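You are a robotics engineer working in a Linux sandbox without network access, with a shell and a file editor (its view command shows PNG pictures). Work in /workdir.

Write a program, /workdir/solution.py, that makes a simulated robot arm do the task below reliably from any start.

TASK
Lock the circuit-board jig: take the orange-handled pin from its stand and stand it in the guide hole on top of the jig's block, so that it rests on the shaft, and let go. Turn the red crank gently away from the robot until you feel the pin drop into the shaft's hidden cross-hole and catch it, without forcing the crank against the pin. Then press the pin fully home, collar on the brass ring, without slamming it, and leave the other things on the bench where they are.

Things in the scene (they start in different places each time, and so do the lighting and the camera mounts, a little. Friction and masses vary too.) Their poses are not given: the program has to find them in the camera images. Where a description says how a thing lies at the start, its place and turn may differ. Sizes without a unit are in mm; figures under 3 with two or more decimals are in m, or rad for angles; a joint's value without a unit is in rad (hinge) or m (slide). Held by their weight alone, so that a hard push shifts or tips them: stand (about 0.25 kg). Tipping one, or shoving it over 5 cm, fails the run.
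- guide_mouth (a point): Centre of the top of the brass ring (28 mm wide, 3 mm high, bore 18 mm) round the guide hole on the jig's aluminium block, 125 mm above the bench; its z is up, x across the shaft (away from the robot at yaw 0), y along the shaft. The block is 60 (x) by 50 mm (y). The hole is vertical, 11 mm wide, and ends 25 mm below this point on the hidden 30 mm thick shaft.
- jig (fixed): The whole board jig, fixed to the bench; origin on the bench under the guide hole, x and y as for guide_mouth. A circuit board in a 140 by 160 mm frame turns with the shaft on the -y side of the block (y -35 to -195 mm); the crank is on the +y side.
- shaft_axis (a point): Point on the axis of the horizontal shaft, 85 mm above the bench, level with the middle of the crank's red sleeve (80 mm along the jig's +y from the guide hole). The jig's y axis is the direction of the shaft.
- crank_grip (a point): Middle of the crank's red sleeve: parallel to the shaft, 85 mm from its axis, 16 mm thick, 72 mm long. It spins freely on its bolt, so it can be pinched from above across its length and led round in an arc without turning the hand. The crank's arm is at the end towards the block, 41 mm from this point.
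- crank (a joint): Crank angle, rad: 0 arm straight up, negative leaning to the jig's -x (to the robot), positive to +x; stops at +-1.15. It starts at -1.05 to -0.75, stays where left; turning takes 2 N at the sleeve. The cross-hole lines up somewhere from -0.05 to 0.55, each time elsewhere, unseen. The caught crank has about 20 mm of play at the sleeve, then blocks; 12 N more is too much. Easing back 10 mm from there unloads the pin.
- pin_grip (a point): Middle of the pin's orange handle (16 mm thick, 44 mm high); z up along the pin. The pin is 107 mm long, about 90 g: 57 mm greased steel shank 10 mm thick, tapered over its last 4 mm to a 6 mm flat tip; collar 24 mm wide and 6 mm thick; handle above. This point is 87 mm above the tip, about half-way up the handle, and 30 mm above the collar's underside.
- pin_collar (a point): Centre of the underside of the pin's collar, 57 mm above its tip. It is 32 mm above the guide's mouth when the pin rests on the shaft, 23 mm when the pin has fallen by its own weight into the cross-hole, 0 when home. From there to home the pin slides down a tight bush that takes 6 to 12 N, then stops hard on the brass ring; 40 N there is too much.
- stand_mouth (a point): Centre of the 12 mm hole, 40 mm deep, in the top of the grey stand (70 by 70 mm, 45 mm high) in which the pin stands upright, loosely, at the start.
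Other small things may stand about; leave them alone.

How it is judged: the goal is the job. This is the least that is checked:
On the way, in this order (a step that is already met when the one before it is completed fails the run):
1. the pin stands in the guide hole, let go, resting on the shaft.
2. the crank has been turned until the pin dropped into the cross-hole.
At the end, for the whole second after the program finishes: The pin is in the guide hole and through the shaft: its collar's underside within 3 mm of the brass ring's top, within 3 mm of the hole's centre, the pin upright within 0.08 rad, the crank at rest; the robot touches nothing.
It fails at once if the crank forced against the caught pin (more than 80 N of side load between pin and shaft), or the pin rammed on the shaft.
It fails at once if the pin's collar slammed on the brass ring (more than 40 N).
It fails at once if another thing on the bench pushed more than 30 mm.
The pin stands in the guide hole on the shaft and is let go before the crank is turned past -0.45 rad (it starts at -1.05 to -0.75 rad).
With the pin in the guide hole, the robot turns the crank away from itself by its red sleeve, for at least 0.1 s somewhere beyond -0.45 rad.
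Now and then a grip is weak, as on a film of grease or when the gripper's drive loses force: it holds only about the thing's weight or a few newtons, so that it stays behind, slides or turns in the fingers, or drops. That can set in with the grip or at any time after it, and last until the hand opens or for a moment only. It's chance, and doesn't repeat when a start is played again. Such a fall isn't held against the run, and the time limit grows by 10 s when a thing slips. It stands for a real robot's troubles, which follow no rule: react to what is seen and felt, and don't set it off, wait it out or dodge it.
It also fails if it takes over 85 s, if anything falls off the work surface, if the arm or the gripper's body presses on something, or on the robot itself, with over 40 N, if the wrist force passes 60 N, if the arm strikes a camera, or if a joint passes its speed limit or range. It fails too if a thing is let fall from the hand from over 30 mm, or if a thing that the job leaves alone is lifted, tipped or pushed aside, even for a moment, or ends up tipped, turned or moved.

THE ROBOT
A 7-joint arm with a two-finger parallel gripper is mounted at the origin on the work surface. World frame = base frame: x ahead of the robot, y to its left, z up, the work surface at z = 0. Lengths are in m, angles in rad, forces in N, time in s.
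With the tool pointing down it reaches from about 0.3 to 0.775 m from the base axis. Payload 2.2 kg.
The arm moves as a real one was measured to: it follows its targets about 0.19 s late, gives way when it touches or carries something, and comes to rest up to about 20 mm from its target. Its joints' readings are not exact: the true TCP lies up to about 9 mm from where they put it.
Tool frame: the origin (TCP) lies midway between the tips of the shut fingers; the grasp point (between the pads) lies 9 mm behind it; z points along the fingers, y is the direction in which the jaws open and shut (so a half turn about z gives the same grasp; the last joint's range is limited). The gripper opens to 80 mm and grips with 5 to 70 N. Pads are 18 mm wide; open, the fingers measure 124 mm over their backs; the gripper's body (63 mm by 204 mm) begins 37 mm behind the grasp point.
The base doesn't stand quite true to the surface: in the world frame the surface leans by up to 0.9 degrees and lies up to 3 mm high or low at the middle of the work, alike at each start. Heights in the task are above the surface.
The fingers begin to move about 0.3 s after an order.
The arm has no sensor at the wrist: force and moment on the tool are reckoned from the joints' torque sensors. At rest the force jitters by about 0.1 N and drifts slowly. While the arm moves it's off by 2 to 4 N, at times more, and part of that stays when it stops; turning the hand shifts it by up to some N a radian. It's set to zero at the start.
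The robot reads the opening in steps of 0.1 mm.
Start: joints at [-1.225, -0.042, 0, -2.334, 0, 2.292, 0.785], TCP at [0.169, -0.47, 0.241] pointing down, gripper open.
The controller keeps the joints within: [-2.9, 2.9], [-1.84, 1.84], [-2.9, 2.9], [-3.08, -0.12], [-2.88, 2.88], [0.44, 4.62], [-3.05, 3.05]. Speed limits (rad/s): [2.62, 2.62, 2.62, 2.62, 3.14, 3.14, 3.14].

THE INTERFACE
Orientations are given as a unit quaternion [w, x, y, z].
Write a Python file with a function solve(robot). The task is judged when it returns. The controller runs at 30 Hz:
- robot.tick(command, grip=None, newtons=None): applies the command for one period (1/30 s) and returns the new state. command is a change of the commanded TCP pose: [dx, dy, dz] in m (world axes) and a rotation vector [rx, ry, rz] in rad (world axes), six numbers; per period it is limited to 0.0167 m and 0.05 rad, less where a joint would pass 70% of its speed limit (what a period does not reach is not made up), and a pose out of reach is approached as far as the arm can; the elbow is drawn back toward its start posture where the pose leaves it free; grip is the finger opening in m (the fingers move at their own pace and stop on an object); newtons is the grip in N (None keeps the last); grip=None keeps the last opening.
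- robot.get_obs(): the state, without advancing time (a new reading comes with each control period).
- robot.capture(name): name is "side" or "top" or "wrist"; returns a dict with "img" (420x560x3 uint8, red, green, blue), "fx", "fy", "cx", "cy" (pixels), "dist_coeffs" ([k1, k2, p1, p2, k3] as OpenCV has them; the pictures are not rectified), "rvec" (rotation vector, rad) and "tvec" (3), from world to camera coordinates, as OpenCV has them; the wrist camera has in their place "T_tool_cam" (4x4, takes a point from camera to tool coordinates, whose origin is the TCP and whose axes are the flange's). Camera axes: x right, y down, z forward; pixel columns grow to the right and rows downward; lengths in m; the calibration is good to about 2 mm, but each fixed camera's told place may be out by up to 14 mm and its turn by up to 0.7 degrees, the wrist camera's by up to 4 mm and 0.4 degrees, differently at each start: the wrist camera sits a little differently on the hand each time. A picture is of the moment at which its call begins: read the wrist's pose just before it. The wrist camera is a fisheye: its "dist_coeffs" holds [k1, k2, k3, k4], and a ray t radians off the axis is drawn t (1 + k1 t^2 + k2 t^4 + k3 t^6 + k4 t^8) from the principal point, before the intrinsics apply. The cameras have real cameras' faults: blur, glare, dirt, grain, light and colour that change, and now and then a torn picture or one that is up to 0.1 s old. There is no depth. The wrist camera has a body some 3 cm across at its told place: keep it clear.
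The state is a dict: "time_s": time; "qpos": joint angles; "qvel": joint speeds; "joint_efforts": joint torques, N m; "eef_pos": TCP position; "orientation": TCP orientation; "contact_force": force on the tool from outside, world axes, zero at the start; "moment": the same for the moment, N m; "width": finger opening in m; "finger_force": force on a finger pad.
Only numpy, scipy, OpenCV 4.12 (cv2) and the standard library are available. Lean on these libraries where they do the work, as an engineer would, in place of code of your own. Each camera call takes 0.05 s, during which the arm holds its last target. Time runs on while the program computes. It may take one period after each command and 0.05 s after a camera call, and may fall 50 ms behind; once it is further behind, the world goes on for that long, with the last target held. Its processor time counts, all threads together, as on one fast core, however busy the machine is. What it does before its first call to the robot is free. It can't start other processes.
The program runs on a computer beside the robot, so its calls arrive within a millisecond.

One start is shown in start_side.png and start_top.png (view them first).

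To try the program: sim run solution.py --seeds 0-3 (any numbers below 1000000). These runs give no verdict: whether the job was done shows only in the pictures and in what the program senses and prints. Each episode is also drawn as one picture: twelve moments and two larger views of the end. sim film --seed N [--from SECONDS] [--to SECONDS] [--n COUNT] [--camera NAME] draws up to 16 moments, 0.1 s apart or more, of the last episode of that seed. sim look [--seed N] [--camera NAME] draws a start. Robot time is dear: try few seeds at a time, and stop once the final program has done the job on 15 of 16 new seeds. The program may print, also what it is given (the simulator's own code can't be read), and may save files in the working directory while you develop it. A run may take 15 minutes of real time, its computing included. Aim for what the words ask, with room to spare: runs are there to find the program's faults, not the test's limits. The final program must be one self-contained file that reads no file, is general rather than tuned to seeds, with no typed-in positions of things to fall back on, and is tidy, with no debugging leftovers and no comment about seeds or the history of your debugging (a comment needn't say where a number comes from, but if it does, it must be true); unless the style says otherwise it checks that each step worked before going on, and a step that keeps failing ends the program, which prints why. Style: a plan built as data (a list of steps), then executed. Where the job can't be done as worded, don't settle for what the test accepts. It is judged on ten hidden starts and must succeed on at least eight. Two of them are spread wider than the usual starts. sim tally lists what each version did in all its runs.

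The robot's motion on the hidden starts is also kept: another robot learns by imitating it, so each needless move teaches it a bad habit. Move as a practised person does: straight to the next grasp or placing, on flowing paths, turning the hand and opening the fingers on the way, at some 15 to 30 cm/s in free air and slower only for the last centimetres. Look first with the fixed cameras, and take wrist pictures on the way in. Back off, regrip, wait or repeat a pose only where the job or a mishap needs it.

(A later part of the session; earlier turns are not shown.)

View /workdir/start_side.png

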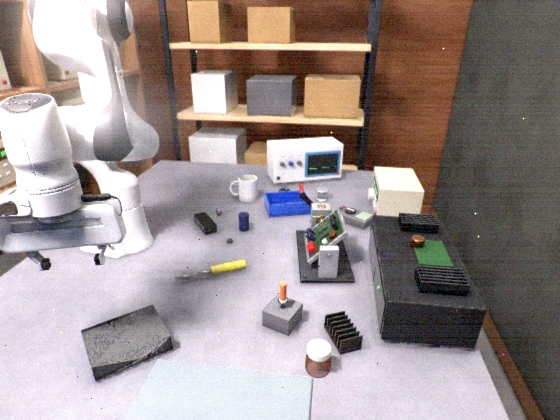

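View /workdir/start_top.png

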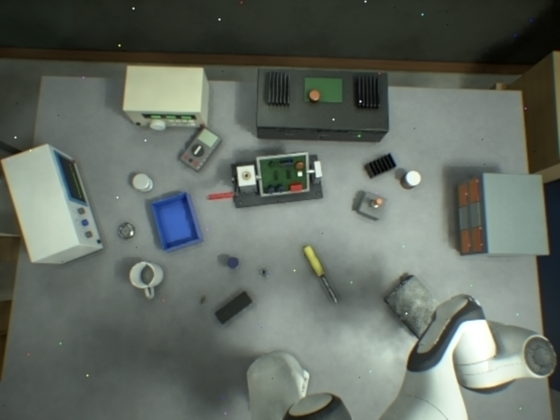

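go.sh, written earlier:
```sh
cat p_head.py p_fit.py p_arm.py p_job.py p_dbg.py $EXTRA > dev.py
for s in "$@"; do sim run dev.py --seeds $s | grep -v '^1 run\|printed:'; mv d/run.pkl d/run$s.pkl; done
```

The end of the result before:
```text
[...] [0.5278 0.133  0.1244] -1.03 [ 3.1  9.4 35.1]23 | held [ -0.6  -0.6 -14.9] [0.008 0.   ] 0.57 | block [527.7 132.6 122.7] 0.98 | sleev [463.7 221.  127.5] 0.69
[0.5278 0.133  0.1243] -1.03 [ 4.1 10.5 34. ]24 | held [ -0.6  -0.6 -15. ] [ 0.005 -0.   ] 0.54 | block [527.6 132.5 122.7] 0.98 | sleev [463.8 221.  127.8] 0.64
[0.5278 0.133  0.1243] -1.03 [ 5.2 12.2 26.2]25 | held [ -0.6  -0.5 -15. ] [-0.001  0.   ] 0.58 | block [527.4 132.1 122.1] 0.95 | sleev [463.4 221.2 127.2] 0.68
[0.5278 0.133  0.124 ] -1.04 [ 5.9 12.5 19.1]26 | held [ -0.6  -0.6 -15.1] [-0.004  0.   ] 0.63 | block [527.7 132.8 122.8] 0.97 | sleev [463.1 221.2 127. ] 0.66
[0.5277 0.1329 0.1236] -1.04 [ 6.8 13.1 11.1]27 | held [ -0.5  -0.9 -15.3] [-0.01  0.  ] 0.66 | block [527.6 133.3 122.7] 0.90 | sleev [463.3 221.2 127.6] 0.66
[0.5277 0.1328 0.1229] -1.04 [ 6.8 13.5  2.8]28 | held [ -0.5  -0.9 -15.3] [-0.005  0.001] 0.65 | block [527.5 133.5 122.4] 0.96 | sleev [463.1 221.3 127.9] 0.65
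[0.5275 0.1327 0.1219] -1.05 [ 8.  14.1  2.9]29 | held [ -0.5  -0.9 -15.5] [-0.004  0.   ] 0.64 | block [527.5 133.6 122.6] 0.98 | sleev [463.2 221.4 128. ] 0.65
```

```bash
cd /workdir; sed 's/170:320,190:330/120:310,160:330/; s/\[190,170\]/[160,120]/' sh.py > sh2.py; python3 sh2.py r2 3 4 12 19 25 26; cp a.png b.png; python3 sh2.py r5 4 16 23; sim film --seed 5 --from 12.4 --to 15.2 --n 12 --camera wrist
```

View /workdir/b.png

```text
picture: /workdir/pics/part_0_5.png
```

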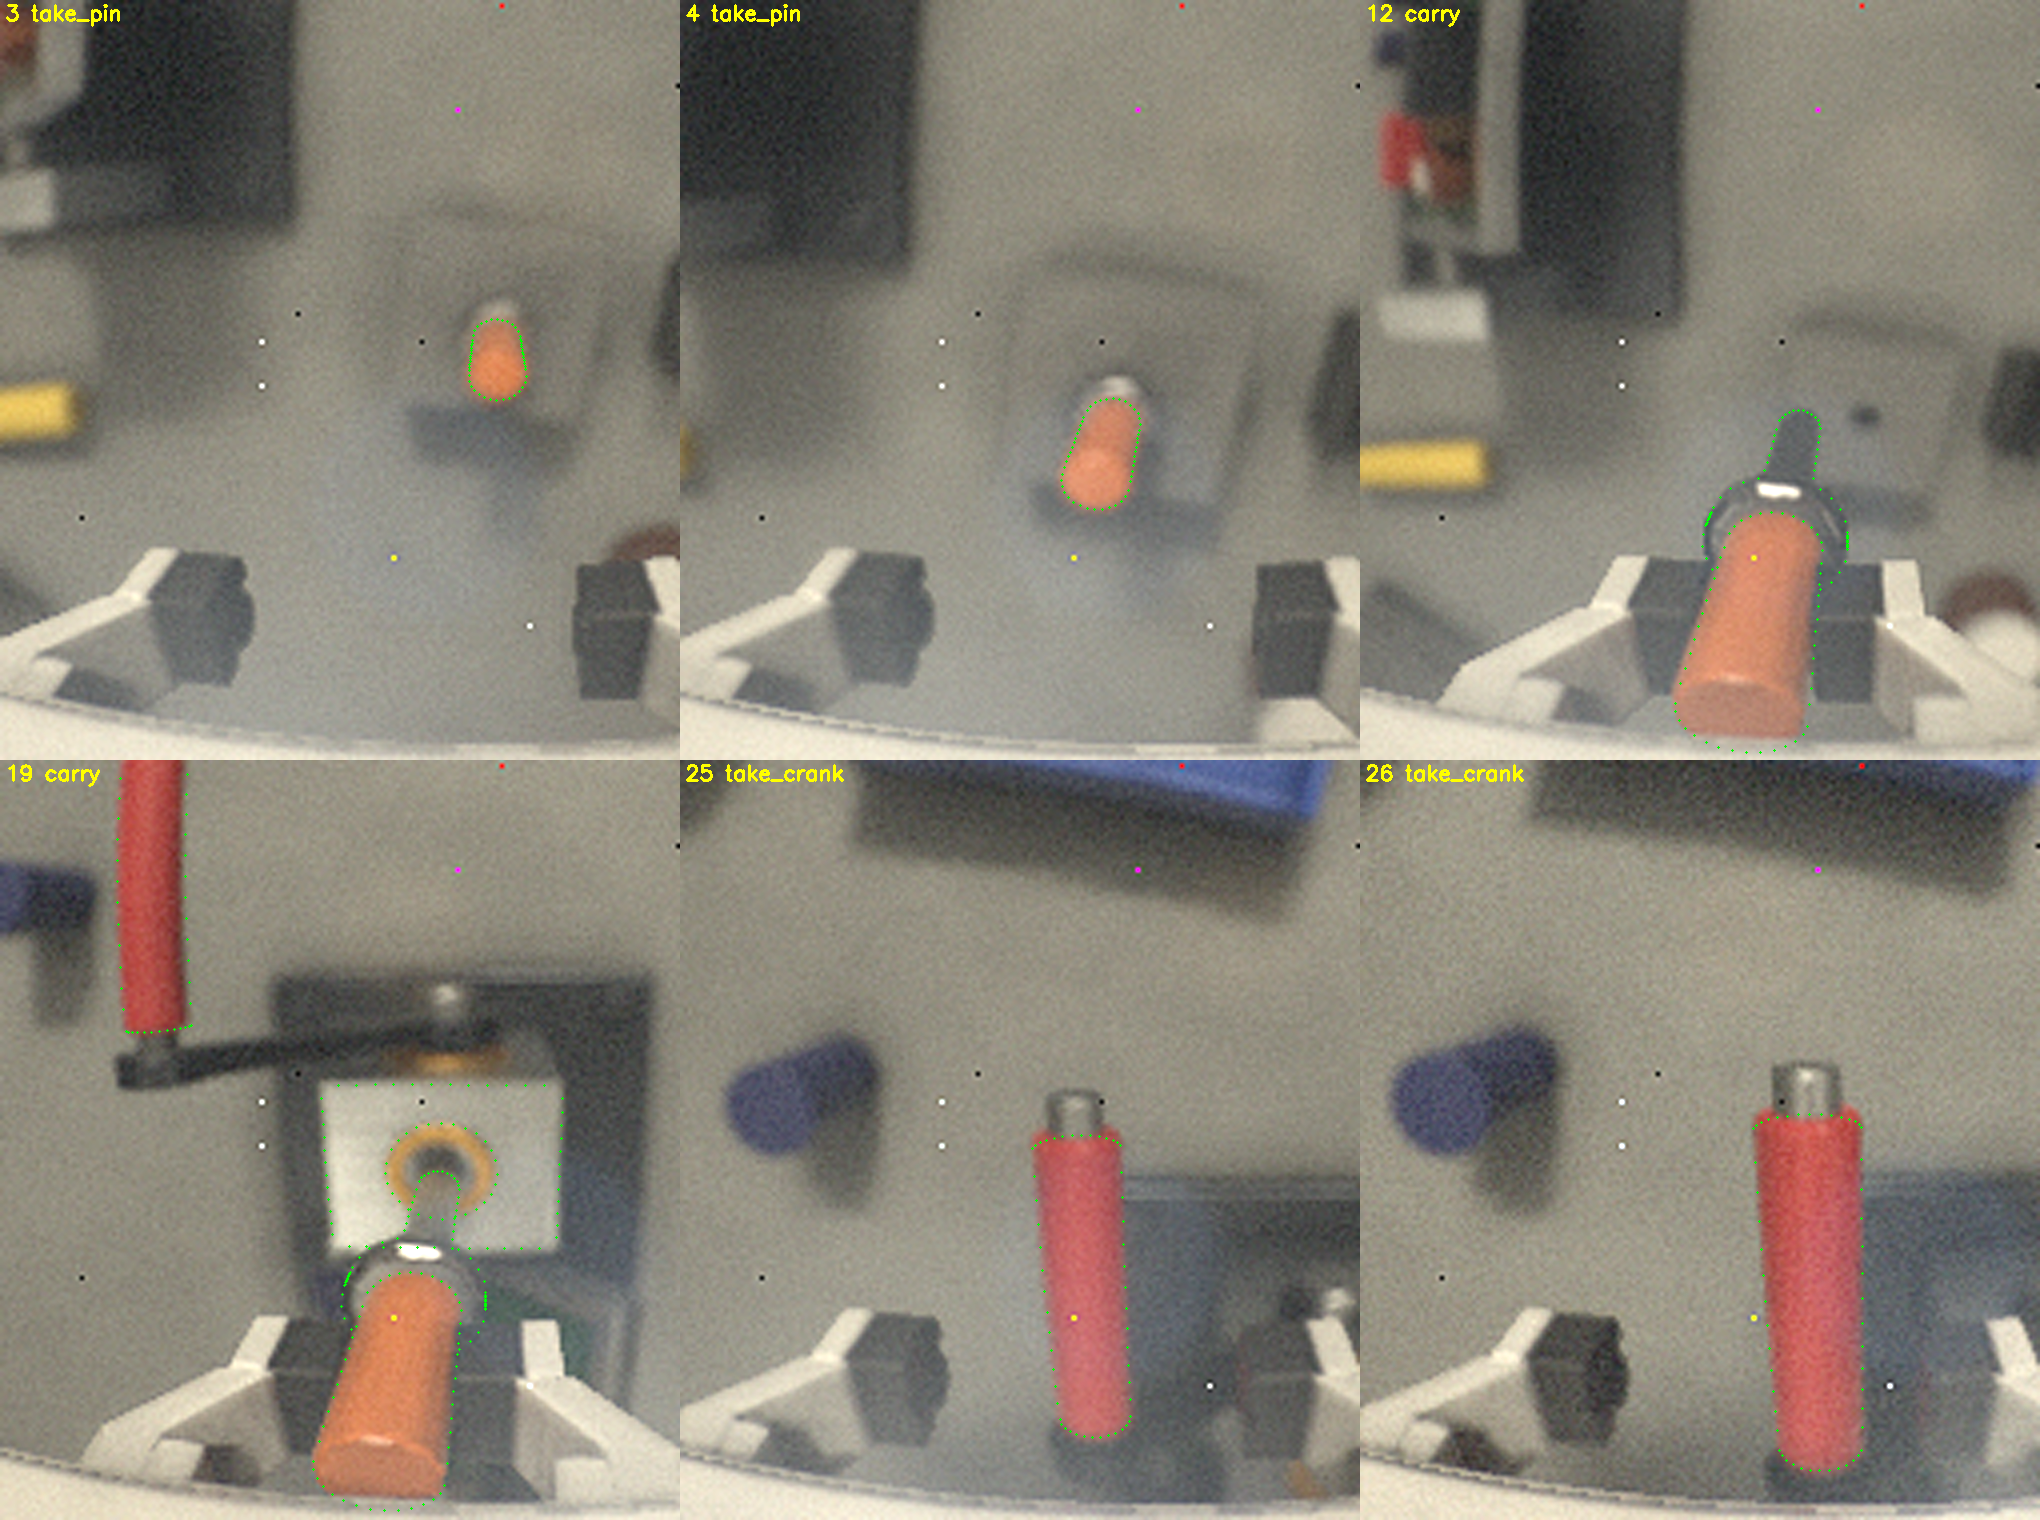

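```bash
cd /workdir; python3 - <<'E'
s=open('p_head.py').read().replace("(HANDLE_R, -0.0235, 0.019)","(0.0077, -0.0235, 0.018)").replace('        self.img = shot["img"]','        self.shot, self.img = shot, shot["img"]');open('p_head.py','w').write(s)
s=open('p_arm.py').read().replace("self.mount_error = None","self.mount_error = np.zeros(3)");open('p_arm.py','w').write(s)
s=open('p_fit.py').read().replace("-seen if share > 0.6","-seen if share > 0.5");open('p_fit.py','w').write(s)
s=open('p_job.py').read()
s=s.replace("share > 0.6 and","share > 0.55 and")
s=s.replace('''            if np.linalg.norm(arm.pos - self.pin.point) < 0.25:
''','''            if len(self.finger_shots) < 4:
                self.sight_fingers()
            elif np.linalg.norm(arm.pos - self.pin.point) < 0.25:
''').replace('''        arm.fingers(OPENING)
        arm.glide(way, yaw if far''','''        arm.glide(way, yaw if far''').replace('''    def sight_pin(''','''    def sight_fingers(self):
        """Gather pictures of the wide open fingers against changing ground, then narrow them."""
        self.finger_shots.append(self.arm.look().shot)
        if len(self.finger_shots) == 4:
            self.arm.mount_error = find_mount_error(self.finger_shots, self.arm.width)
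            self.arm.fingers(OPENING)

    def sight_pin(''').replace("self.yaws, self.sleeves = [], []","self.finger_shots, self.yaws, self.sleeves = [], [], []")
open('p_job.py','w').write(s)
E
bash go.sh 5 1 11 18
```

```text
seed 5: ran (23.52 s, 0.4 s of it while the program computed)
  peaks (forces smoothed over 0.04 s; joint_speed as a share of its limit): {'wrist_N': 22.14, 'joint_speed': 0.55}
    cands [(0.162, [0.549, 0.261]), (0.04, [0.582, 0.438]), (0.035, [0.24, -0.57])]
    mount [-3.2 -1.5 -1.8] 0.64
    entry [ 0.5 -0.6 -3.6] depth 24.2 off [  0.1  -0.9 -24.4] [-2.8 -1.4  9. ] hold [ -0.2  -0.2 -10. ] [ 0.022 -0.003 -1.   ]
    crank -1.008 -0.996 [-1.1  0.7  0.3]
    caught 0.569 lead 0.113 push 6.4 usual 2.8
    eased 5.4
    travel 22.1 stop 3.2 gap 0.1
seed 5 drawn, picture: /workdir/pics/film_27_5.png
seed 1: ran (24.17 s, 0.41 s of it while the program computed)
  peaks (forces smoothed over 0.04 s; joint_speed as a share of its limit): {'wrist_N': 21.59, 'joint_speed': 0.39}
    cands [(0.204, [0.513, -0.42]), (0.043, [0.573, -0.369]), (0.03, [0.24, -0.543])]
    mount [0.9 2.  0.2] 0.75
    entry [ 1.5  0.  -3.9] depth 21.5 off [  0.6   0.2 -21.4] [-1.7 -0.6  6.5] hold [ -0.4  -0.6 -10.3] [ 0.023  0.    -1.   ]
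    crank -0.884 -0.861 [0.8 0.1 0.1]
    caught 0.634 lead 0.08 push 6.0 usual 2.3
    eased 4.5
    travel 22.1 stop 5.0 gap 2.8
seed 1 drawn, picture: /workdir/pics/film_28_1.png
seed 11: ran (26.3 s, 0.42 s of it while the program computed)
  peaks (forces smoothed over 0.04 s; joint_speed as a share of its limit): {'wrist_N': 22.69, 'joint_speed': 0.43}
    cands [(0.235, [0.534, 0.414])]
    mount [ 3.  -1.5 -2.2] 0.77
    entry [ 1.6  0.2 -3.6] depth 24.5 off [  1.   -0.4 -24.4] [ 1.7 -3.   3.9] hold [-0.1 -0.9 -8.9] [ 0.021 -0.009 -1.   ]
    crank -1.024 -1.007 [-0.3 -0.5  0.3]
    caught 0.758 lead 0.085 push 4.2 usual 0.2
    eased 4.2
    travel 22.6 stop 1.9 gap 1.4
seed 11 drawn, picture: /workdir/pics/film_29_11.png
seed 18: ran (24.53 s, 0.4 s of it while the program computed)
  peaks (forces smoothed over 0.04 s; joint_speed as a share of its limit): {'wrist_N': 23.0, 'joint_speed': 0.38}
    cands [(0.227, [0.543, -0.318]), (0.06, [0.24, -0.546]), (0.048, [0.567, -0.39])]
    mount [ 2.  -0.9  2.3] 0.66
    entry [-0.5 -0.2 -4. ] depth 25.2 off [  0.   -0.6 -25.6] [-0.9  1.5  4.3] hold [ -0.5  -0.4 -10.1] [ 0.016 -0.002 -1.   ]
    crank -0.98 -0.975 [-0.8  0.6  0.4]
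    caught 0.468 lead 0.101 push 3.9 usual 0.4
    eased 4.7
    travel 22.3 stop 2.6 gap -1.1
seed 18 drawn, picture: /workdir/pics/film_30_18.png
```

```bash
cd /workdir; python3 sh.py 1 | cut -c1-190; python3 lg.py 1 3 stand turn press; cat > fin.py <<'E'
import pickle,sys,cv2,numpy as np
I=[]
for s in sys.argv[1:]:
    S=pickle.load(open(f'd/run{s}.pkl','rb'))[1]
    im=cv2.resize(S[-1][2]['img'][185:275,220:310,::-1],None,fx=4,fy=4,interpolation=cv2.INTER_CUBIC);im=np.clip(im*(230/np.percentile(im,99)),0,255).astype('u1');cv2.putText(im,s,(5,20),0,.7,(0,255,255),2);I.append(im)
while len(I)%4:I.append(0*I[0])
cv2.imwrite('a.png',np.vstack([np.hstack(I[i:i+4]) for i in range(0,len(I),4)]))
E
python3 fin.py 5 1 11 18
```

View /workdir/a.png

```text
0 take the pin 0.64 v0.00 [ 169. -470.  237.]
1 take the pin 0.89 v0.15 [ 181. -468.  238.]
2 take the pin 1.14 v0.19 [ 222. -459.  240.]
3 take the pin 1.39 v0.25 [ 253. -458.  239.]
4 take the pin 2.04 v0.21 [ 337. -445.  241.] | handl [ 530.2 -439.5   87.6] 1.00
5 take the pin 2.29 v0.22 [ 367. -443.  240.] | handl [ 527.7 -442.7   90. ] 1.00
6 take the pin 2.54 v0.22 [ 405. -446.  238.] | handl [ 525.  -444.6   91.8] 1.00
7 take the pin 2.79 v0.22 [ 437. -448.  234.] | handl [ 524.  -446.7   90.9] 1.00
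8 take the pin 3.04 v0.20 [ 467. -446.  231.] | handl [ 522.8 -447.8   92.6] 1.00
9 take the pin 3.29 v0.22 [ 500. -445.  224.] | handl [ 522.1 -449.    92.6] 1.00
10 take the pin 3.54 v0.19 [ 523. -442.  195.] | handl [ 521.7 -450.2   92.4] 1.00
11 take the pin 3.79 v0.18 [ 524. -448.  145.] | handl [ 522.4 -448.8   96. ] 1.00
12 take the pin 4.04 v0.08 [ 525. -447.  119.] | handl [ 522.6 -448.    97.9] 1.00
13 take the pin 4.29 v0.05 [ 522. -447.  104.] | handl [ 522.8 -447.2   99.2] 0.94
14 carry the pin 5.28 v0.00 [ 523. -445.   91.] | held [ -0.4  -1.3 -10.5] [-0.002  0.001] 0.67
15 carry the pin 5.53 v0.04 [ 524. -446.   94.] | held [ -0.4  -1.1 -10.4] [0.002 0.001] 0.59
16 carry the pin 5.78 v0.10 [ 524. -447.  115.] | held [ -0.4  -0.7 -10.8] [ 0.005 -0.001] 0.67
17 carry the pin 6.03 v0.11 [ 523. -446.  141.] | held [ -0.4  -0.7 -10.2] [ 0.015 -0.001] 0.65
18 carry the pin 6.28 v0.18 [ 522. -446.  179.] | held [ -0.5  -0.7 -10.1] [ 0.015 -0.001] 0.82
19 carry the pin 6.53 v0.19 [ 523. -445.  231.] | held [ -0.4  -0.6 -10.5] [ 0.014 -0.001] 0.80
20 carry the pin 6.78 v0.22 [ 528. -412.  252.] | held [ -0.4  -0.6 -10.3] [ 0.02  -0.001] 0.87
21 carry the pin 7.03 v0.26 [ 530. -341.  265.] | held [ -0.4  -0.6 -10.2] [ 0.02  -0.001] 0.76
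22 carry the pin 7.28 v0.25 [ 523. -277.  268.] | held [ -0.4  -0.7 -10.1] [ 0.026 -0.   ] 0.89
23 carry the pin 7.53 v0.24 [ 524. -208.  269.] | held [ -0.4  -0.7 -10.1] [ 0.025 -0.   ] 0.90
24 carry the pin 7.78 v0.26 [ 524. -146.  269.] | held [ -0.4  -0.6 -10.1] [ 0.025 -0.   ] 0.88
25 carry the pin 8.03 v0.25 [525. -78. 267.] | held [ -0.4  -0.5 -10.2] [ 0.027 -0.002] 0.85 | block [541.6  74.2 128.1] 0.91
26 carry the pin 8.28 v0.23 [527. -18. 263.] | held [ -0.4  -0.8 -10.3] [0.027 0.002] 0.63 | block [543.4  75.3 127. ] 1.00 | sleev [457.4 146.  128.1] 0.98
27 carry the pin 8.53 v0.17 [530.  28. 255.] | held [ -0.4  -0.8 -10.4] [0.019 0.001] 0.73 | block [544.8  75.3 124.3] 1.00 | sleev [459.6 141.2 131.9] 0.94
28 carry the pin 8.78 v0.12 [538.  59. 239.] | held [ -0.4  -0.5 -11.1] [-0.001 -0.   ] 0.66 | block [545.5  74.4 122.1] 0.89 | sleev [461.4 139.1 135.4] 0.83
29 carry the pin 9.03 v0.07 [543.  74. 226.] | held [ -0.4  -0.6 -10.3] [0.025 0.001] 0.77 | block [545.6  74.2 122.3] 0.93 | sleev [461.  138.6 134.6] 0.80
30 stand the pin in the guide 9.24 v0.04 [545.  77. 217.] | held [ -0.4  -0.7 -10.1] [0.028 0.002] 0.69 | block [545.5  75.  122.9] 0.83
31 stand the pin in the guide 9.49 v0.03 [547.  78. 209.] | held [ -0.4  -0.5 -10.2] [ 0.019 -0.   ] 0.73 | block [545.4  74.9 122.2] 0.83
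32 stand the pin in the guide 9.74 v0.03 [548.  78. 201.] | held [ -0.4  -0.3 -10.9] [-0.012 -0.001] 0.67 | block [545.4  75.3 122.9] 0.78
33 stand the pin in the guide 9.99 v0.01 [547.  78. 197.] | held [ -0.4  -0.6 -10.3] [0.025 0.   ] 0.58 | block [545.4  75.3 122.6] 0.79
34 stand the pin in the guide 10.24 v0.02 [546.  78. 192.] | held [ -0.4  -0.7 -10.4] [0.021 0.001] 0.74 | block [545.3  75.4 122.5] 0.78
35 stand the pin in the guide 10.49 v0.04 [546.  78. 184.] | held [ -0.4  -0.7 -10.4] [0.024 0.   ] 0.83 | block [545.3  75.6 122.6] 0.76
36 stand the pin in the guide 10.68 v0.02 [546.  78. 178.] | held [ -0.4  -0.7 -10.3] [0.023 0.001] 0.79
37 take the crank 11.29 v0.00 [546.  78. 178.] | sleev [460.5 139.2 136.3] 0.77
38 take the crank 11.54 v0.10 [544.  90. 178.] | sleev [461.1 139.5 137.2] 0.79
39 take the crank 11.79 v0.19 [521. 126. 174.] | sleev [461.5 139.3 136.2] 0.63
40 take the crank 12.04 v0.16 [476. 134. 176.] | sleev [463.9 138.5 136.5] 0.87
41 take the crank 12.29 v0.08 [455. 136. 160.] | sleev [464.9 137.8 136.4] 0.94
42 take the crank 12.54 v0.08 [455. 136. 140.] | sleev [464.6 136.9 133.5] 0.85
43 press the pin home 22.82 v0.14 [545.  75. 210.] | handl [546.5  74.3 153.4] 0.79
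stand  9.18 [544.5  76.6 219. ] aim [ 0.6  1.2 -6.2] miss [-0.4  0.9  0.8] tr [8. 1. 3.] F [-4.4  7.6 -0. ] [-2.  1.] w15.0 f45
stand  9.32 [546.   77.3 214. ] aim [-0.7  0.7 -6.4] miss [-1.2  0.9  0.1] tr [7. 1. 2.] F [-5.1  9.6  0.2] [-0.  2.] w15.0 f45
stand  9.43 [546.5  77.5 211.2] aim [-1.1  0.5 -7. ] miss [-1.4  0.8 -0.6] tr [7. 1. 2.] F [-5.4  8.8 -0.5] [-1.  1.] w15.0 f45
stand  9.57 [547.5  78.2 206.6] aim [-2.1 -0.1 -7.6] miss [-2.2 -0.  -1.1] tr [5. 1. 1.] F [-4.4  9.3  0.4] [-0.  1.] w15.0 f45
stand  9.68 [548.1  78.6 203.2] aim [-2.7 -0.6 -5.6] miss [-2.7 -0.5 -1. ] tr [4. 0. 1.] F [-4.   9.6  0.5] [-0.  1.] w15.0 f45
stand  9.82 [548.   78.2 198.6] aim [-2.7 -0.2 -1.5] miss [-2.6 -0.1  0.1] tr [2. 1. 1.] F [-6.3  9.1  1.3] [-3.  0.] w15.0 f45
stand  9.93 [547.3  78.  197.2] aim [-2.  -0.  -2.3] miss [-1.9  0.   0.1] tr [2. 1. 1.] F [-6.8  9.1  1. ] [-3. -1.] w15.0 f45
stand  10.07 [546.6  78.1 195.4] aim [-1.2 -0.1 -5.4] miss [-1.2 -0.1 -0.4] tr [1. 1. 1.] F [-5.8  8.6  0.4] [-2. -2.] w15.0 f45
stand  10.18 [546.1  78.  193.7] aim [-0.8  0.1 -7.2] miss [-0.8  0.  -1.1] tr [2. 1. 1.] F [-4.7  8.5  0.7] [ 1. -2.] w15.0 f45
stand  10.32 [545.8  77.9 189.7] aim [-0.4  0.1 -8.3] miss [-0.4  0.1 -1.6] tr [2. 1. 1.] F [-4.9  8.3  0.5] [ 4. -2.] w15.0 f45
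stand  10.43 [545.7  78.  186.3] aim [-0.4  0.  -8.5] miss [-0.4  0.  -1.7] tr [2. 1. 1.] F [-4.6  8.5  0.7] [ 4. -2.] w15.0 f45
stand  10.57 [545.7  78.  180.6] aim [-0.4 -0.  -8. ] miss [-0.4 -0.  -1.2] tr [2. 1. 1.] F [-4.1  9.3 -0.1] [ 4. -1.] w15.0 f45
stand  10.68 [546.3  78.1 178.2] aim [-1.  -0.1  0. ] miss [-1.  -0.1 -2.1] tr [2. 1. 1.] F [-6.7  8.5  6.1] [ 5. -1.] w15.0 f45
stand  10.82 [546.4  78.1 178.3] aim [-1.  -0.1 -0.1] miss [-1.  -0.1 -2.7] tr [2. 1. 1.] F [-6.3  8.6  4.1] [ 6. -2.] w15.0 f45
stand  10.93 [546.4  78.1 178.3] aim [-1.  -0.  -0.1] miss [-1.  -0.  -1.8] tr [2. 1. 1.] F [-6.1  8.7  4. ] [ 6. -3.] w15.0 f45
stand  11.03 [546.4  78.1 178.3] aim [-1.  -0.  -0.2] miss [-1. -0. -1.] tr [2. 1. 1.] F [-5.7  9.1  4. ] [ 6. -5.] w15.0 f45
stand  11.12 [546.4  78.  178.2] aim [-1.  0. -0.] miss [-1.   0.  -0.4] tr [2. 1. 1.] F [-3.2  9.2  0.5] [ 6. -6.] w21.2 f0
turn t 13.46 [464.2 138.4 127.4] aim [-1.2 -0.3  0.4] miss [-1.6 -0.3 -0.1] tr [ 6.  3. -1.] F [-6.6  8.9  3.2] [ 3. -0.] w15.6 f25
turn t 13.56 [464.3 138.4 127.4] aim [1.3 0.4 3.4] miss [-1.3 -0.3  0.4] tr [ 6.  3. -1.] F [-7.2  8.6  4.7] [ 3. -1.] w15.6 f25
turn t 13.66 [464.4 138.5 127.5] aim [5.2 1.3 7.3] miss [-0.   0.   1.8] tr [ 6.  3. -1.] F [-9.7  8.   4.6] [ 3. -1.] w15.6 f25
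turn t 13.76 [464.5 138.5 127.6] aim [ 9.9  2.4 11.4] miss [2.4 0.6 4.4] tr [ 6.  3. -1.] F [-12.5   7.4   4.6] [ 4. -2.] w15.6 f25
turn t 13.86 [465.3 138.7 128.5] aim [14.4  3.5 14.4] miss [5.3 1.3 6.9] tr [ 6.  3. -1.] F [-13.9   7.6   4.6] [ 2. -3.] w15.6 f25
turn t 13.96 [467.8 139.2 131.5] aim [17.7  4.3 15. ] miss [7.5 1.9 7.8] tr [ 6.  3. -1.] F [-15.1   7.3   4.8] [-1. -5.] w15.6 f25
turn t 14.06 [472.6 140.3 136.5] aim [19.   4.6 13.1] miss [8.1 2.1 6.7] tr [ 6.  3. -1.] F [-13.6   7.8   5.6] [-1. -6.] w15.6 f25
turn t 14.16 [479.7 141.9 142.6] aim [18.1  4.5  9.5] miss [6.8 1.8 4.1] tr [ 6.  3. -1.] F [-8.7  8.8  0.7] [ 7. -4.] w15.6 f25
turn t 14.26 [487.6 143.7 147.9] aim [16.6  4.2  6.3] miss [5.  1.5 2. ] tr [ 6.  3. -1.] F [-7.8  8.6  1. ] [16. -2.] w15.6 f25
turn t 14.36 [494.8 145.3 151.6] aim [15.3  4.   3.9] miss [4.1 1.3 0.7] tr [ 6.  3. -1.] F [-9.5  8.1  0.8] [19. -1.] w15.6 f25
turn t 14.46 [501.6 146.8 154.4] aim [13.5  3.6  1.9] miss [ 3.4  1.2 -0.1] tr [ 6.  3. -1.] F [-9.6  8.2  0. ] [21. -1.] w15.6 f25
turn t 14.56 [507.9 148.3 156.4] aim [11.5  3.2  0.4] miss [ 2.7  1.1 -0.8] tr [ 6.  3. -1.] F [-8.5  8.9  1.1] [23. -0.] w15.6 f25
turn t 14.66 [513.7 149.6 157.8] aim [ 9.3  2.7 -0.8] miss [ 1.9  1.  -1.3] tr [ 6.  3. -1.] F [-8.1  9.   1.3] [25.  0.] w15.6 f25
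turn t 14.76 [518.7 150.7 158.6] aim [ 7.3  2.3 -1.5] miss [ 1.1  0.9 -1.7] tr [ 6.  3. -1.] F [-7.3  8.7  2.1] [26.  1.] w15.6 f25
turn t 14.86 [523.  151.7 159. ] aim [ 5.9  2.1 -2. ] miss [ 0.5  0.8 -1.9] tr [ 6.  3. -1.] F [-7.1  9.   2. ] [27.  1.] w15.6 f25
turn t 14.96 [526.7 152.5 159.2] aim [ 5.   1.9 -2.4] miss [ 0.   0.7 -2.1] tr [ 6.  3. -1.] F [-7.8  9.   2.6] [28.  1.] w15.6 f25
turn t 15.06 [529.9 153.2 159.2] aim [ 4.5  1.8 -2.7] miss [-0.4  0.7 -2.3] tr [ 6.  3. -1.] F [-7.4  8.2  2.1] [29.  1.] w15.6 f25
turn t 15.16 [533.  153.9 159.1] aim [ 4.1  1.8 -3. ] miss [-0.7  0.6 -2.4] tr [ 6.  3. -1.] F [-7.8  7.2  2.8] [30.  1.] w15.6 f25
turn t 15.26 [536.  154.5 159. ] aim [ 3.9  1.8 -3.2] miss [-0.9  0.6 -2.5] tr [ 6.  3. -1.] F [-6.8  7.5  1.4] [30.  1.] w15.6 f25
turn t 15.36 [538.9 155.2 158.7] aim [ 3.7  1.7 -3.5] miss [-1.2  0.6 -2.6] tr [ 6.  3. -1.] F [-6.6  7.3  2. ] [31.  1.] w15.6 f25
turn t 15.46 [541.7 155.8 158.3] aim [ 3.4  1.7 -3.7] miss [-1.4  0.6 -2.6] tr [ 6.  3. -1.] F [-6.2  6.8  2.3] [31.  1.] w15.6 f25
turn t 15.56 [544.6 156.5 157.8] aim [ 3.2  1.7 -3.9] miss [-1.6  0.6 -2.7] tr [ 6.  3. -1.] F [-6.4  6.8  1.6] [32.  1.] w15.6 f25
turn t 15.66 [547.4 157.1 157.1] aim [ 3.   1.7 -4.1] miss [-1.8  0.6 -2.7] tr [ 6.  3. -1.] F [-6.9  6.8  1.1] [32.  1.] w15.6 f25
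turn t 15.76 [550.3 157.7 156.4] aim [ 2.7  1.7 -4.3] miss [-2.   0.6 -2.8] tr [ 6.  3. -1.] F [-6.8  8.   1.2] [33.  1.] w15.6 f25
turn t 15.86 [553.1 158.3 155.6] aim [ 2.5  1.7 -4.4] miss [-2.2  0.6 -2.8] tr [ 6.  3. -1.] F [-8.1  7.7  1.2] [33.  1.] w15.6 f25
turn t 15.96 [555.8 158.9 154.7] aim [ 2.3  1.7 -4.6] miss [-2.3  0.6 -2.8] tr [ 6.  3. -1.] F [-8.3  7.9  1.4] [33.  1.] w15.6 f25
turn t 16.06 [558.4 159.5 153.8] aim [ 2.1  1.7 -4.8] miss [-2.4  0.6 -2.8] tr [ 6.  3. -1.] F [-8.4  6.8  2. ] [34.  0.] w15.6 f25
turn t 16.16 [561.1 160.1 152.7] aim [ 2.   1.7 -5. ] miss [-2.5  0.6 -2.8] tr [ 6.  3. -1.] F [-7.8  6.6  1.9] [34.  0.] w15.6 f25
turn t 16.26 [563.6 160.7 151.5] aim [ 1.8  1.7 -5.1] miss [-2.6  0.6 -2.8] tr [ 6.  3. -1.] F [-8.1  7.1  2.5] [34.  0.] w15.6 f25
turn t 16.36 [566.2 161.2 150.3] aim [ 1.6  1.7 -5.3] miss [-2.7  0.7 -2.8] tr [ 6.  3. -1.] F [-7.6  7.   2.3] [34. -0.] w15.6 f25
turn t 16.46 [568.7 161.8 148.9] aim [ 1.4  1.7 -5.4] miss [-2.8  0.7 -2.8] tr [ 6.  3. -1.] F [-7.2  6.9  2.5] [34. -0.] w15.6 f25
turn t 16.56 [571.1 162.3 147.6] aim [ 1.3  1.7 -5.6] miss [-2.9  0.7 -2.8] tr [ 6.  3. -1.] F [-7.6  7.2  2.6] [34. -0.] w15.6 f25
turn t 16.66 [573.2 162.7 146.3] aim [ 1.4  1.8 -5.9] miss [-2.6  0.8 -3. ] tr [ 6.  3. -1.] F [-8.3  7.8  4. ] [34. -1.] w15.6 f25
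turn t 16.76 [574.8 163.1 145.1] aim [ 1.9  1.9 -6.5] miss [-2.1  1.  -3.5] tr [ 6.  3. -1.] F [-9.2  6.9  4.7] [33. -2.] w15.6 f25
turn t 16.86 [576.2 163.4 144.2] aim [ 2.7  2.1 -7.3] miss [-1.2  1.2 -4.2] tr [ 6.  3. -1.] F [-9.9  7.3  5.4] [31. -2.] w15.6 f25
turn t 16.96 [577.3 163.6 143.4] aim [-3.9  0.6 -2.1] miss [-0.8  1.3 -4.5] tr [ 6.  3. -1.] F [-10.8   6.7   5.8] [29. -3.] w15.6 f25
turn t 17.06 [577.6 163.7 143.1] aim [-7.  -0.1  0.1] miss [-1.9  1.1 -3.7] tr [ 6.  3. -1.] F [-9.8  6.6  5.9] [29. -4.] w15.6 f25
turn t 17.16 [577.6 163.7 143.1] aim [-9.9 -0.8  2. ] miss [-4.   0.6 -2.1] tr [ 6.  3. -1.] F [-9.8  6.7  5.4] [29. -4.] w15.6 f25
turn t 17.26 [577.6 163.7 143.1] aim [-12.8  -1.5   3.7] miss [-6.9 -0.1 -0.2] tr [ 6.  3. -1.] F [-9.3  6.8  4.6] [29. -4.] w15.6 f25
turn t 17.36 [577.6 163.7 143.2] aim [-15.9  -2.2   5.2] miss [-10.   -0.8   1.8] tr [ 6.  3. -1.] F [-8.3  7.   3.4] [29. -5.] w15.6 f25
turn t 17.46 [577.4 163.6 143.3] aim [-18.7  -2.9   6.5] miss [-13.   -1.5   3.5] tr [ 6.  3. -1.] F [-7.5  7.3  3.4] [29. -5.] w15.6 f25
turn t 17.56 [576.4 163.4 144. ] aim [-20.9  -3.4   7.2] miss [-15.1  -2.1   4.5] tr [ 6.  3. -1.] F [-6.8  7.7  2.4] [29. -5.] w15.6 f25
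turn t 17.66 [574.8 163.1 145.1] aim [-22.5  -3.8   7.3] miss [-16.7  -2.5   5. ] tr [ 6.  3. -1.] F [-5.5  8.2  1.2] [29. -6.] w15.6 f25
turn t 17.76 [572.9 162.6 146.4] aim [-23.8  -4.1   7.1] miss [-18.   -2.8   5.1] tr [ 6.  3. -1.] F [-4.   9.6  0.6] [29. -6.] w15.6 f25
turn t 17.86 [570.8 162.2 147.7] aim [-21.7  -3.7   5.8] miss [-18.7  -3.    4.8] tr [ 6.  3. -1.] F [-2.8 10.3  1.4] [29. -7.] w15.6 f25
turn t 17.96 [568.9 161.7 148.7] aim [-19.8  -3.3   4.7] miss [-18.7  -3.    4.4] tr [ 6.  3. -1.] F [-3.4 10.   0.5] [29. -7.] w15.6 f25
turn t 18.06 [567.9 161.5 149.3] aim [-18.8  -3.    4.2] miss [-18.7  -3.    4.2] tr [ 6.  3. -1.] F [-3.2  9.9  0.8] [28. -7.] w15.6 f25
turn t 18.16 [566.2 161.6 148.7] aim [-17.1  -3.1   4.8] miss [-17.3  -3.1   4.9] tr [ 6.  3. -1.] F [-5.6  9.2  1.4] [26. -8.] w21.7 f0
press  18.26 [563.9 161.7 147.3] aim [ 0.7 -0.1  2.8] miss [-14.6  -3.2   6.2] tr [-2.  1.  4.] F [-5.1  8.3  1.2] [22. -9.] w31.2 f0
press  18.36 [563.  161.9 146.8] aim [ 1.4 -0.5 11.8] miss [-9.4 -2.5  6.6] tr [-6. -0.  8.] F [-5.3  8.4  1.4] [20. -8.] w41.2 f0
press  18.46 [562.3 161.7 149. ] aim [ 2.  -1.4 23.8] miss [-3.8 -1.5  7.3] tr [-2.  0. 11.] F [-6.3  7.7 -0.1] [11. -6.] w45.4 f0
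press  18.56 [563.2 161.3 157.9] aim [ 0.2 -4.6 34.9] miss [-1.4 -1.   6.6] tr [-4. -0. 12.] F [-5.7  8.2 -1.6] [ 4. -7.] w45.9 f0
press  18.66 [565.4 160.5 174.3] aim [ -4.  -12.9  38.6] miss [-2.2 -2.3  3.9] tr [-8. -3. 12.] F [-3.   8.6 -0.4] [ 3. -4.] w45.9 f0
press  18.76 [564.4 155.6 195.5] aim [ -5.8 -20.6  28.8] miss [-1.6 -2.6 -0.6] tr [-7. -4.  9.] F [-2.9  8.6 -1.3] [-2. -5.] w45.9 f0
press  18.86 [563.7 145.7 217.1] aim [ -8.6 -26.6  11.4] miss [-2.7 -1.6 -6.9] tr [-10.  -3.   3.] F [-3.7  8.8  1.5] [ 2. -2.] w45.9 f0
press  18.96 [561.8 131.2 230.6] aim [ -9.9 -26.1  -2.1] miss [-3.6  0.5 -9.5] tr [-12.  -2.  -1.] F [-3.   7.   2.5] [6. 0.] w39.9 f0
press  19.06 [556.2 114.4 232. ] aim [ -6.7 -20.1  -4.6] miss [-1.2  3.8 -5.2] tr [-9.  2.  4.] F [-4.3  6.7 -0.1] [ 0. -1.] w30.2 f0
press  19.16 [550.5 101.2 228.7] aim [ -2.8 -15.   -3.6] miss [ 1.6  4.2 -0.1] tr [-7.  2.  6.] F [-5.4  7.5  0.1] [-11.  -2.] w20.3 f0
press  19.26 [547.8  92.4 227.1] aim [ -1.3 -12.   -5.1] miss [1.8 2.1 0.7] tr [-8.  0.  4.] F [-3.7  7.9  0.6] [-16.  -3.] w10.4 f0
press  19.36 [546.3  85.8 225.5] aim [-0.6 -8.9 -7.3] miss [ 1.4  0.3 -0.2] tr [-8.  0.  2.] F [-2.2  9.   0.2] [-13.  -2.] w1.9 f0
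press  19.46 [544.3  80.4 221.4] aim [ 1.1 -4.8 -7.1] miss [ 2.2 -0.1  0.4] tr [-6.  1.  3.] F [-3.2  7.3  0.2] [-11.  -1.] w0.4 f0
press  19.56 [542.6  77.1 217.3] aim [ 2.8 -1.7 -5.3] miss [ 3.1 -0.2  0.7] tr [-4.  1.  4.] F [-3.9  7.1 -0.2] [-10.  -1.] w0.4 f0
press  19.66 [542.4  76.4 215.2] aim [ 3.  -1.  -6.7] miss [ 3.  -1.1 -0.7] tr [-4. -0.  2.] F [-4.5  7.9  0.3] [-4. -0.] w0.4 f0
press  19.76 [542.   76.3 213.8] aim [ 3.4 -0.9 -8.8] miss [ 3.2 -1.4 -2.7] tr [-2. -1. -1.] F [-5.   7.7  0. ] [-2.  0.] w0.4 f0
press  19.86 [542.   75.9 211.2] aim [ 3.4 -0.5 -9.6] miss [ 3.3 -1.  -3.4] tr [-1. -0. -2.] F [-4.9  6.7 -0.5] [1. 1.] w0.4 f0
press  19.96 [542.5  75.4 206.9] aim [ 2.8 -0.  -8.9] miss [ 2.7 -0.4 -2.6] tr [-0. -0. -1.] F [-5.   7.4  0.2] [2. 1.] w0.4 f0
press  20.06 [543.1  75.2 202.1] aim [ 2.2  0.2 -7.5] miss [ 2.2  0.1 -1.2] tr [ 1. -0. -1.] F [-5.8  7.4 -0.5] [1. 0.] w0.4 f0
press  20.16 [545.3  75.3 200.1] aim [ 0.1  0.1 -9.1] miss [ 0.1  0.1 -2.7] tr [-1. -0. -1.] F [-4.8  8.3  4.3] [8. 1.] w0.4 f3
press  20.26 [545.8  75.1 200.1] aim [ -0.4   0.3 -12.6] miss [-0.4  0.3 -6.2] tr [-0. -0. -1.] F [-5.6  7.7  4.6] [10.  1.] w0.4 f3
press  20.36 [546.1  74.9 199.9] aim [ -0.7   0.5 -15.8] miss [-0.7  0.6 -9.5] tr [-0. -0. -1.] F [-6.  8.  5.] [11.  1.] w0.4 f3
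press  20.46 [546.5  74.8 198.5] aim [ -1.1   0.6 -18. ] miss [ -1.1   0.6 -11.6] tr [-1. -0. -1.] F [-5.   7.7  5.1] [12.  1.] w0.4 f3
press  20.56 [546.6  74.7 195.7] aim [ -1.3   0.7 -18.7] miss [ -1.3   0.7 -12.3] tr [-1.  0. -1.] F [-4.4  7.2  5.8] [10.  1.] w0.4 f3
press  20.66 [546.9  74.8 192. ] aim [ -1.5   0.7 -18.5] miss [ -1.5   0.7 -12.2] tr [-1.  0. -1.] F [-4.1  5.8  6.6] [9. 1.] w0.4 f3
press  20.76 [547.1  74.8 188.1] aim [ -1.8   0.6 -18. ] miss [ -1.8   0.7 -11.7] tr [-1.  0. -1.] F [-5.5  5.9  7.9] [7. 0.] w0.4 f3
press  20.86 [547.4  74.8 184.4] aim [ -2.1   0.7 -17.9] miss [ -2.1   0.7 -11.6] tr [-2.  0. -1.] F [-5.   6.2  6.9] [ 6. -0.] w0.4 f3
press  20.96 [547.9  74.9 181.5] aim [ -2.5   0.5 -17.1] miss [ -2.5   0.5 -12. ] tr [-2.  0. -1.] F [-4.5  7.   7.7] [ 6. -0.] w0.4 f4
press  21.06 [548.2  75.  179.3] aim [ -2.8   0.4 -17.2] miss [ -2.8   0.4 -12.7] tr [-3.  1. -1.] F [-4.1  6.4  8.5] [6. 0.] w0.4 f4
press  21.16 [548.5  75.2 178.3] aim [ -3.1   0.2 -18.4] miss [ -3.1   0.2 -14.4] tr [-3.  1. -1.] F [-4.6  6.1 11.2] [7. 0.] w0.4 f5
press  21.26 [548.5  75.3 178.3] aim [ -3.2   0.1 -20.6] miss [ -3.2   0.1 -16.7] tr [-3.  1. -1.] F [-4.5  6.2 11. ] [7. 1.] w0.4 f5
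press  21.36 [548.5  75.3 178.3] aim [ -3.2   0.1 -22.8] miss [ -3.2   0.1 -18.9] tr [-4.  1. -1.] F [-5.   6.1 12.4] [7. 1.] w0.4 f6
press  21.46 [548.5  75.3 178.2] aim [ -3.2   0.1 -24.9] miss [ -3.2   0.1 -21. ] tr [-4.  1. -1.] F [-5.5  6.2 14.1] [8. 1.] w0.4 f7
press  21.56 [548.6  75.4 178.2] aim [ -3.2   0.  -27.1] miss [ -3.2   0.  -23.1] tr [-4.  1. -1.] F [-5.4  6.1 15.4] [8. 1.] w0.4 f7
press  21.66 [548.6  75.5 178.2] aim [ -3.3  -0.1 -29.3] miss [ -3.3  -0.1 -25.3] tr [-5.  1. -1.] F [-5.8  6.  16.6] [9. 1.] w0.4 f8
press  21.76 [548.7  75.6 178.1] aim [ -3.3  -0.2 -31.4] miss [ -3.3  -0.2 -27.4] tr [-5.  1. -1.] F [-6.1  6.1 18. ] [9. 2.] w0.4 f9
press  21.86 [548.7  75.6 178.1] aim [ -3.3  -0.2 -33.6] miss [ -3.3  -0.2 -29.6] tr [-5.  1. -1.] F [-6.4  6.3 19.3] [10.  2.] w0.4 f9
press  21.96 [548.7  75.6 178. ] aim [ -3.3  -0.2 -35.7] miss [ -3.3  -0.2 -31.7] tr [-5.  1. -1.] F [-6.7  5.9 20.3] [10.  2.] w0.4 f10
press  22.06 [548.7  75.7 178. ] aim [ -3.3  -0.2 -37.9] miss [ -3.3  -0.2 -33.9] tr [-6.  1. -1.] F [-7.1  5.8 21.3] [10.  2.] w0.4 f10
press  22.16 [549.   75.7 178.2] aim [-3.6 -0.3 -0.2] miss [ -3.6  -0.3 -28.5] tr [-0. -0. -1.] F [-8.3  6.2 18.5] [12.  3.] w0.4 f9
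press  22.26 [549.2  75.7 178.8] aim [-3.9 -0.3  0.2] miss [ -3.9  -0.3 -18.1] tr [ -3.  -1. -10.] F [-5.7  6.8  4.1] [14.  3.] w0.4 f2
press  22.36 [549.   75.6 178.5] aim [-3.6 -0.2  6.8] miss [-3.6 -0.2 -7.8] tr [ -6.  -1. -13.] F [-5.2  6.9  8.8] [13.  3.] w0.4 f4
press  22.46 [549.   75.7 178.8] aim [-3.7 -0.2 18.4] miss [-3.7 -0.2  1. ] tr [-6. -1. -3.] F [-4.7  6.5  3.6] [13.  3.] w0.4 f2
press  22.56 [547.5  75.3 179.9] aim [-2.1  0.1 28.3] miss [-2.1  0.1  9.4] tr [-6. -0.  3.] F [-4.2  6.9  0.4] [7. 2.] w0.4 f0
press  22.66 [545.1  74.8 186.3] aim [ 0.2  0.6 30.5] miss [ 0.2  0.6 13. ] tr [-4.  0.  5.] F [-5.1  8.5 -0.8] [-1.  2.] w0.4 f0
press  22.76 [545.9  75.2 200.1] aim [-0.5  0.2 23.4] miss [-0.5  0.2  8.7] tr [-7. -0.  4.] F [-3.   8.1  0.1] [3. 3.] w0.4 f0
```

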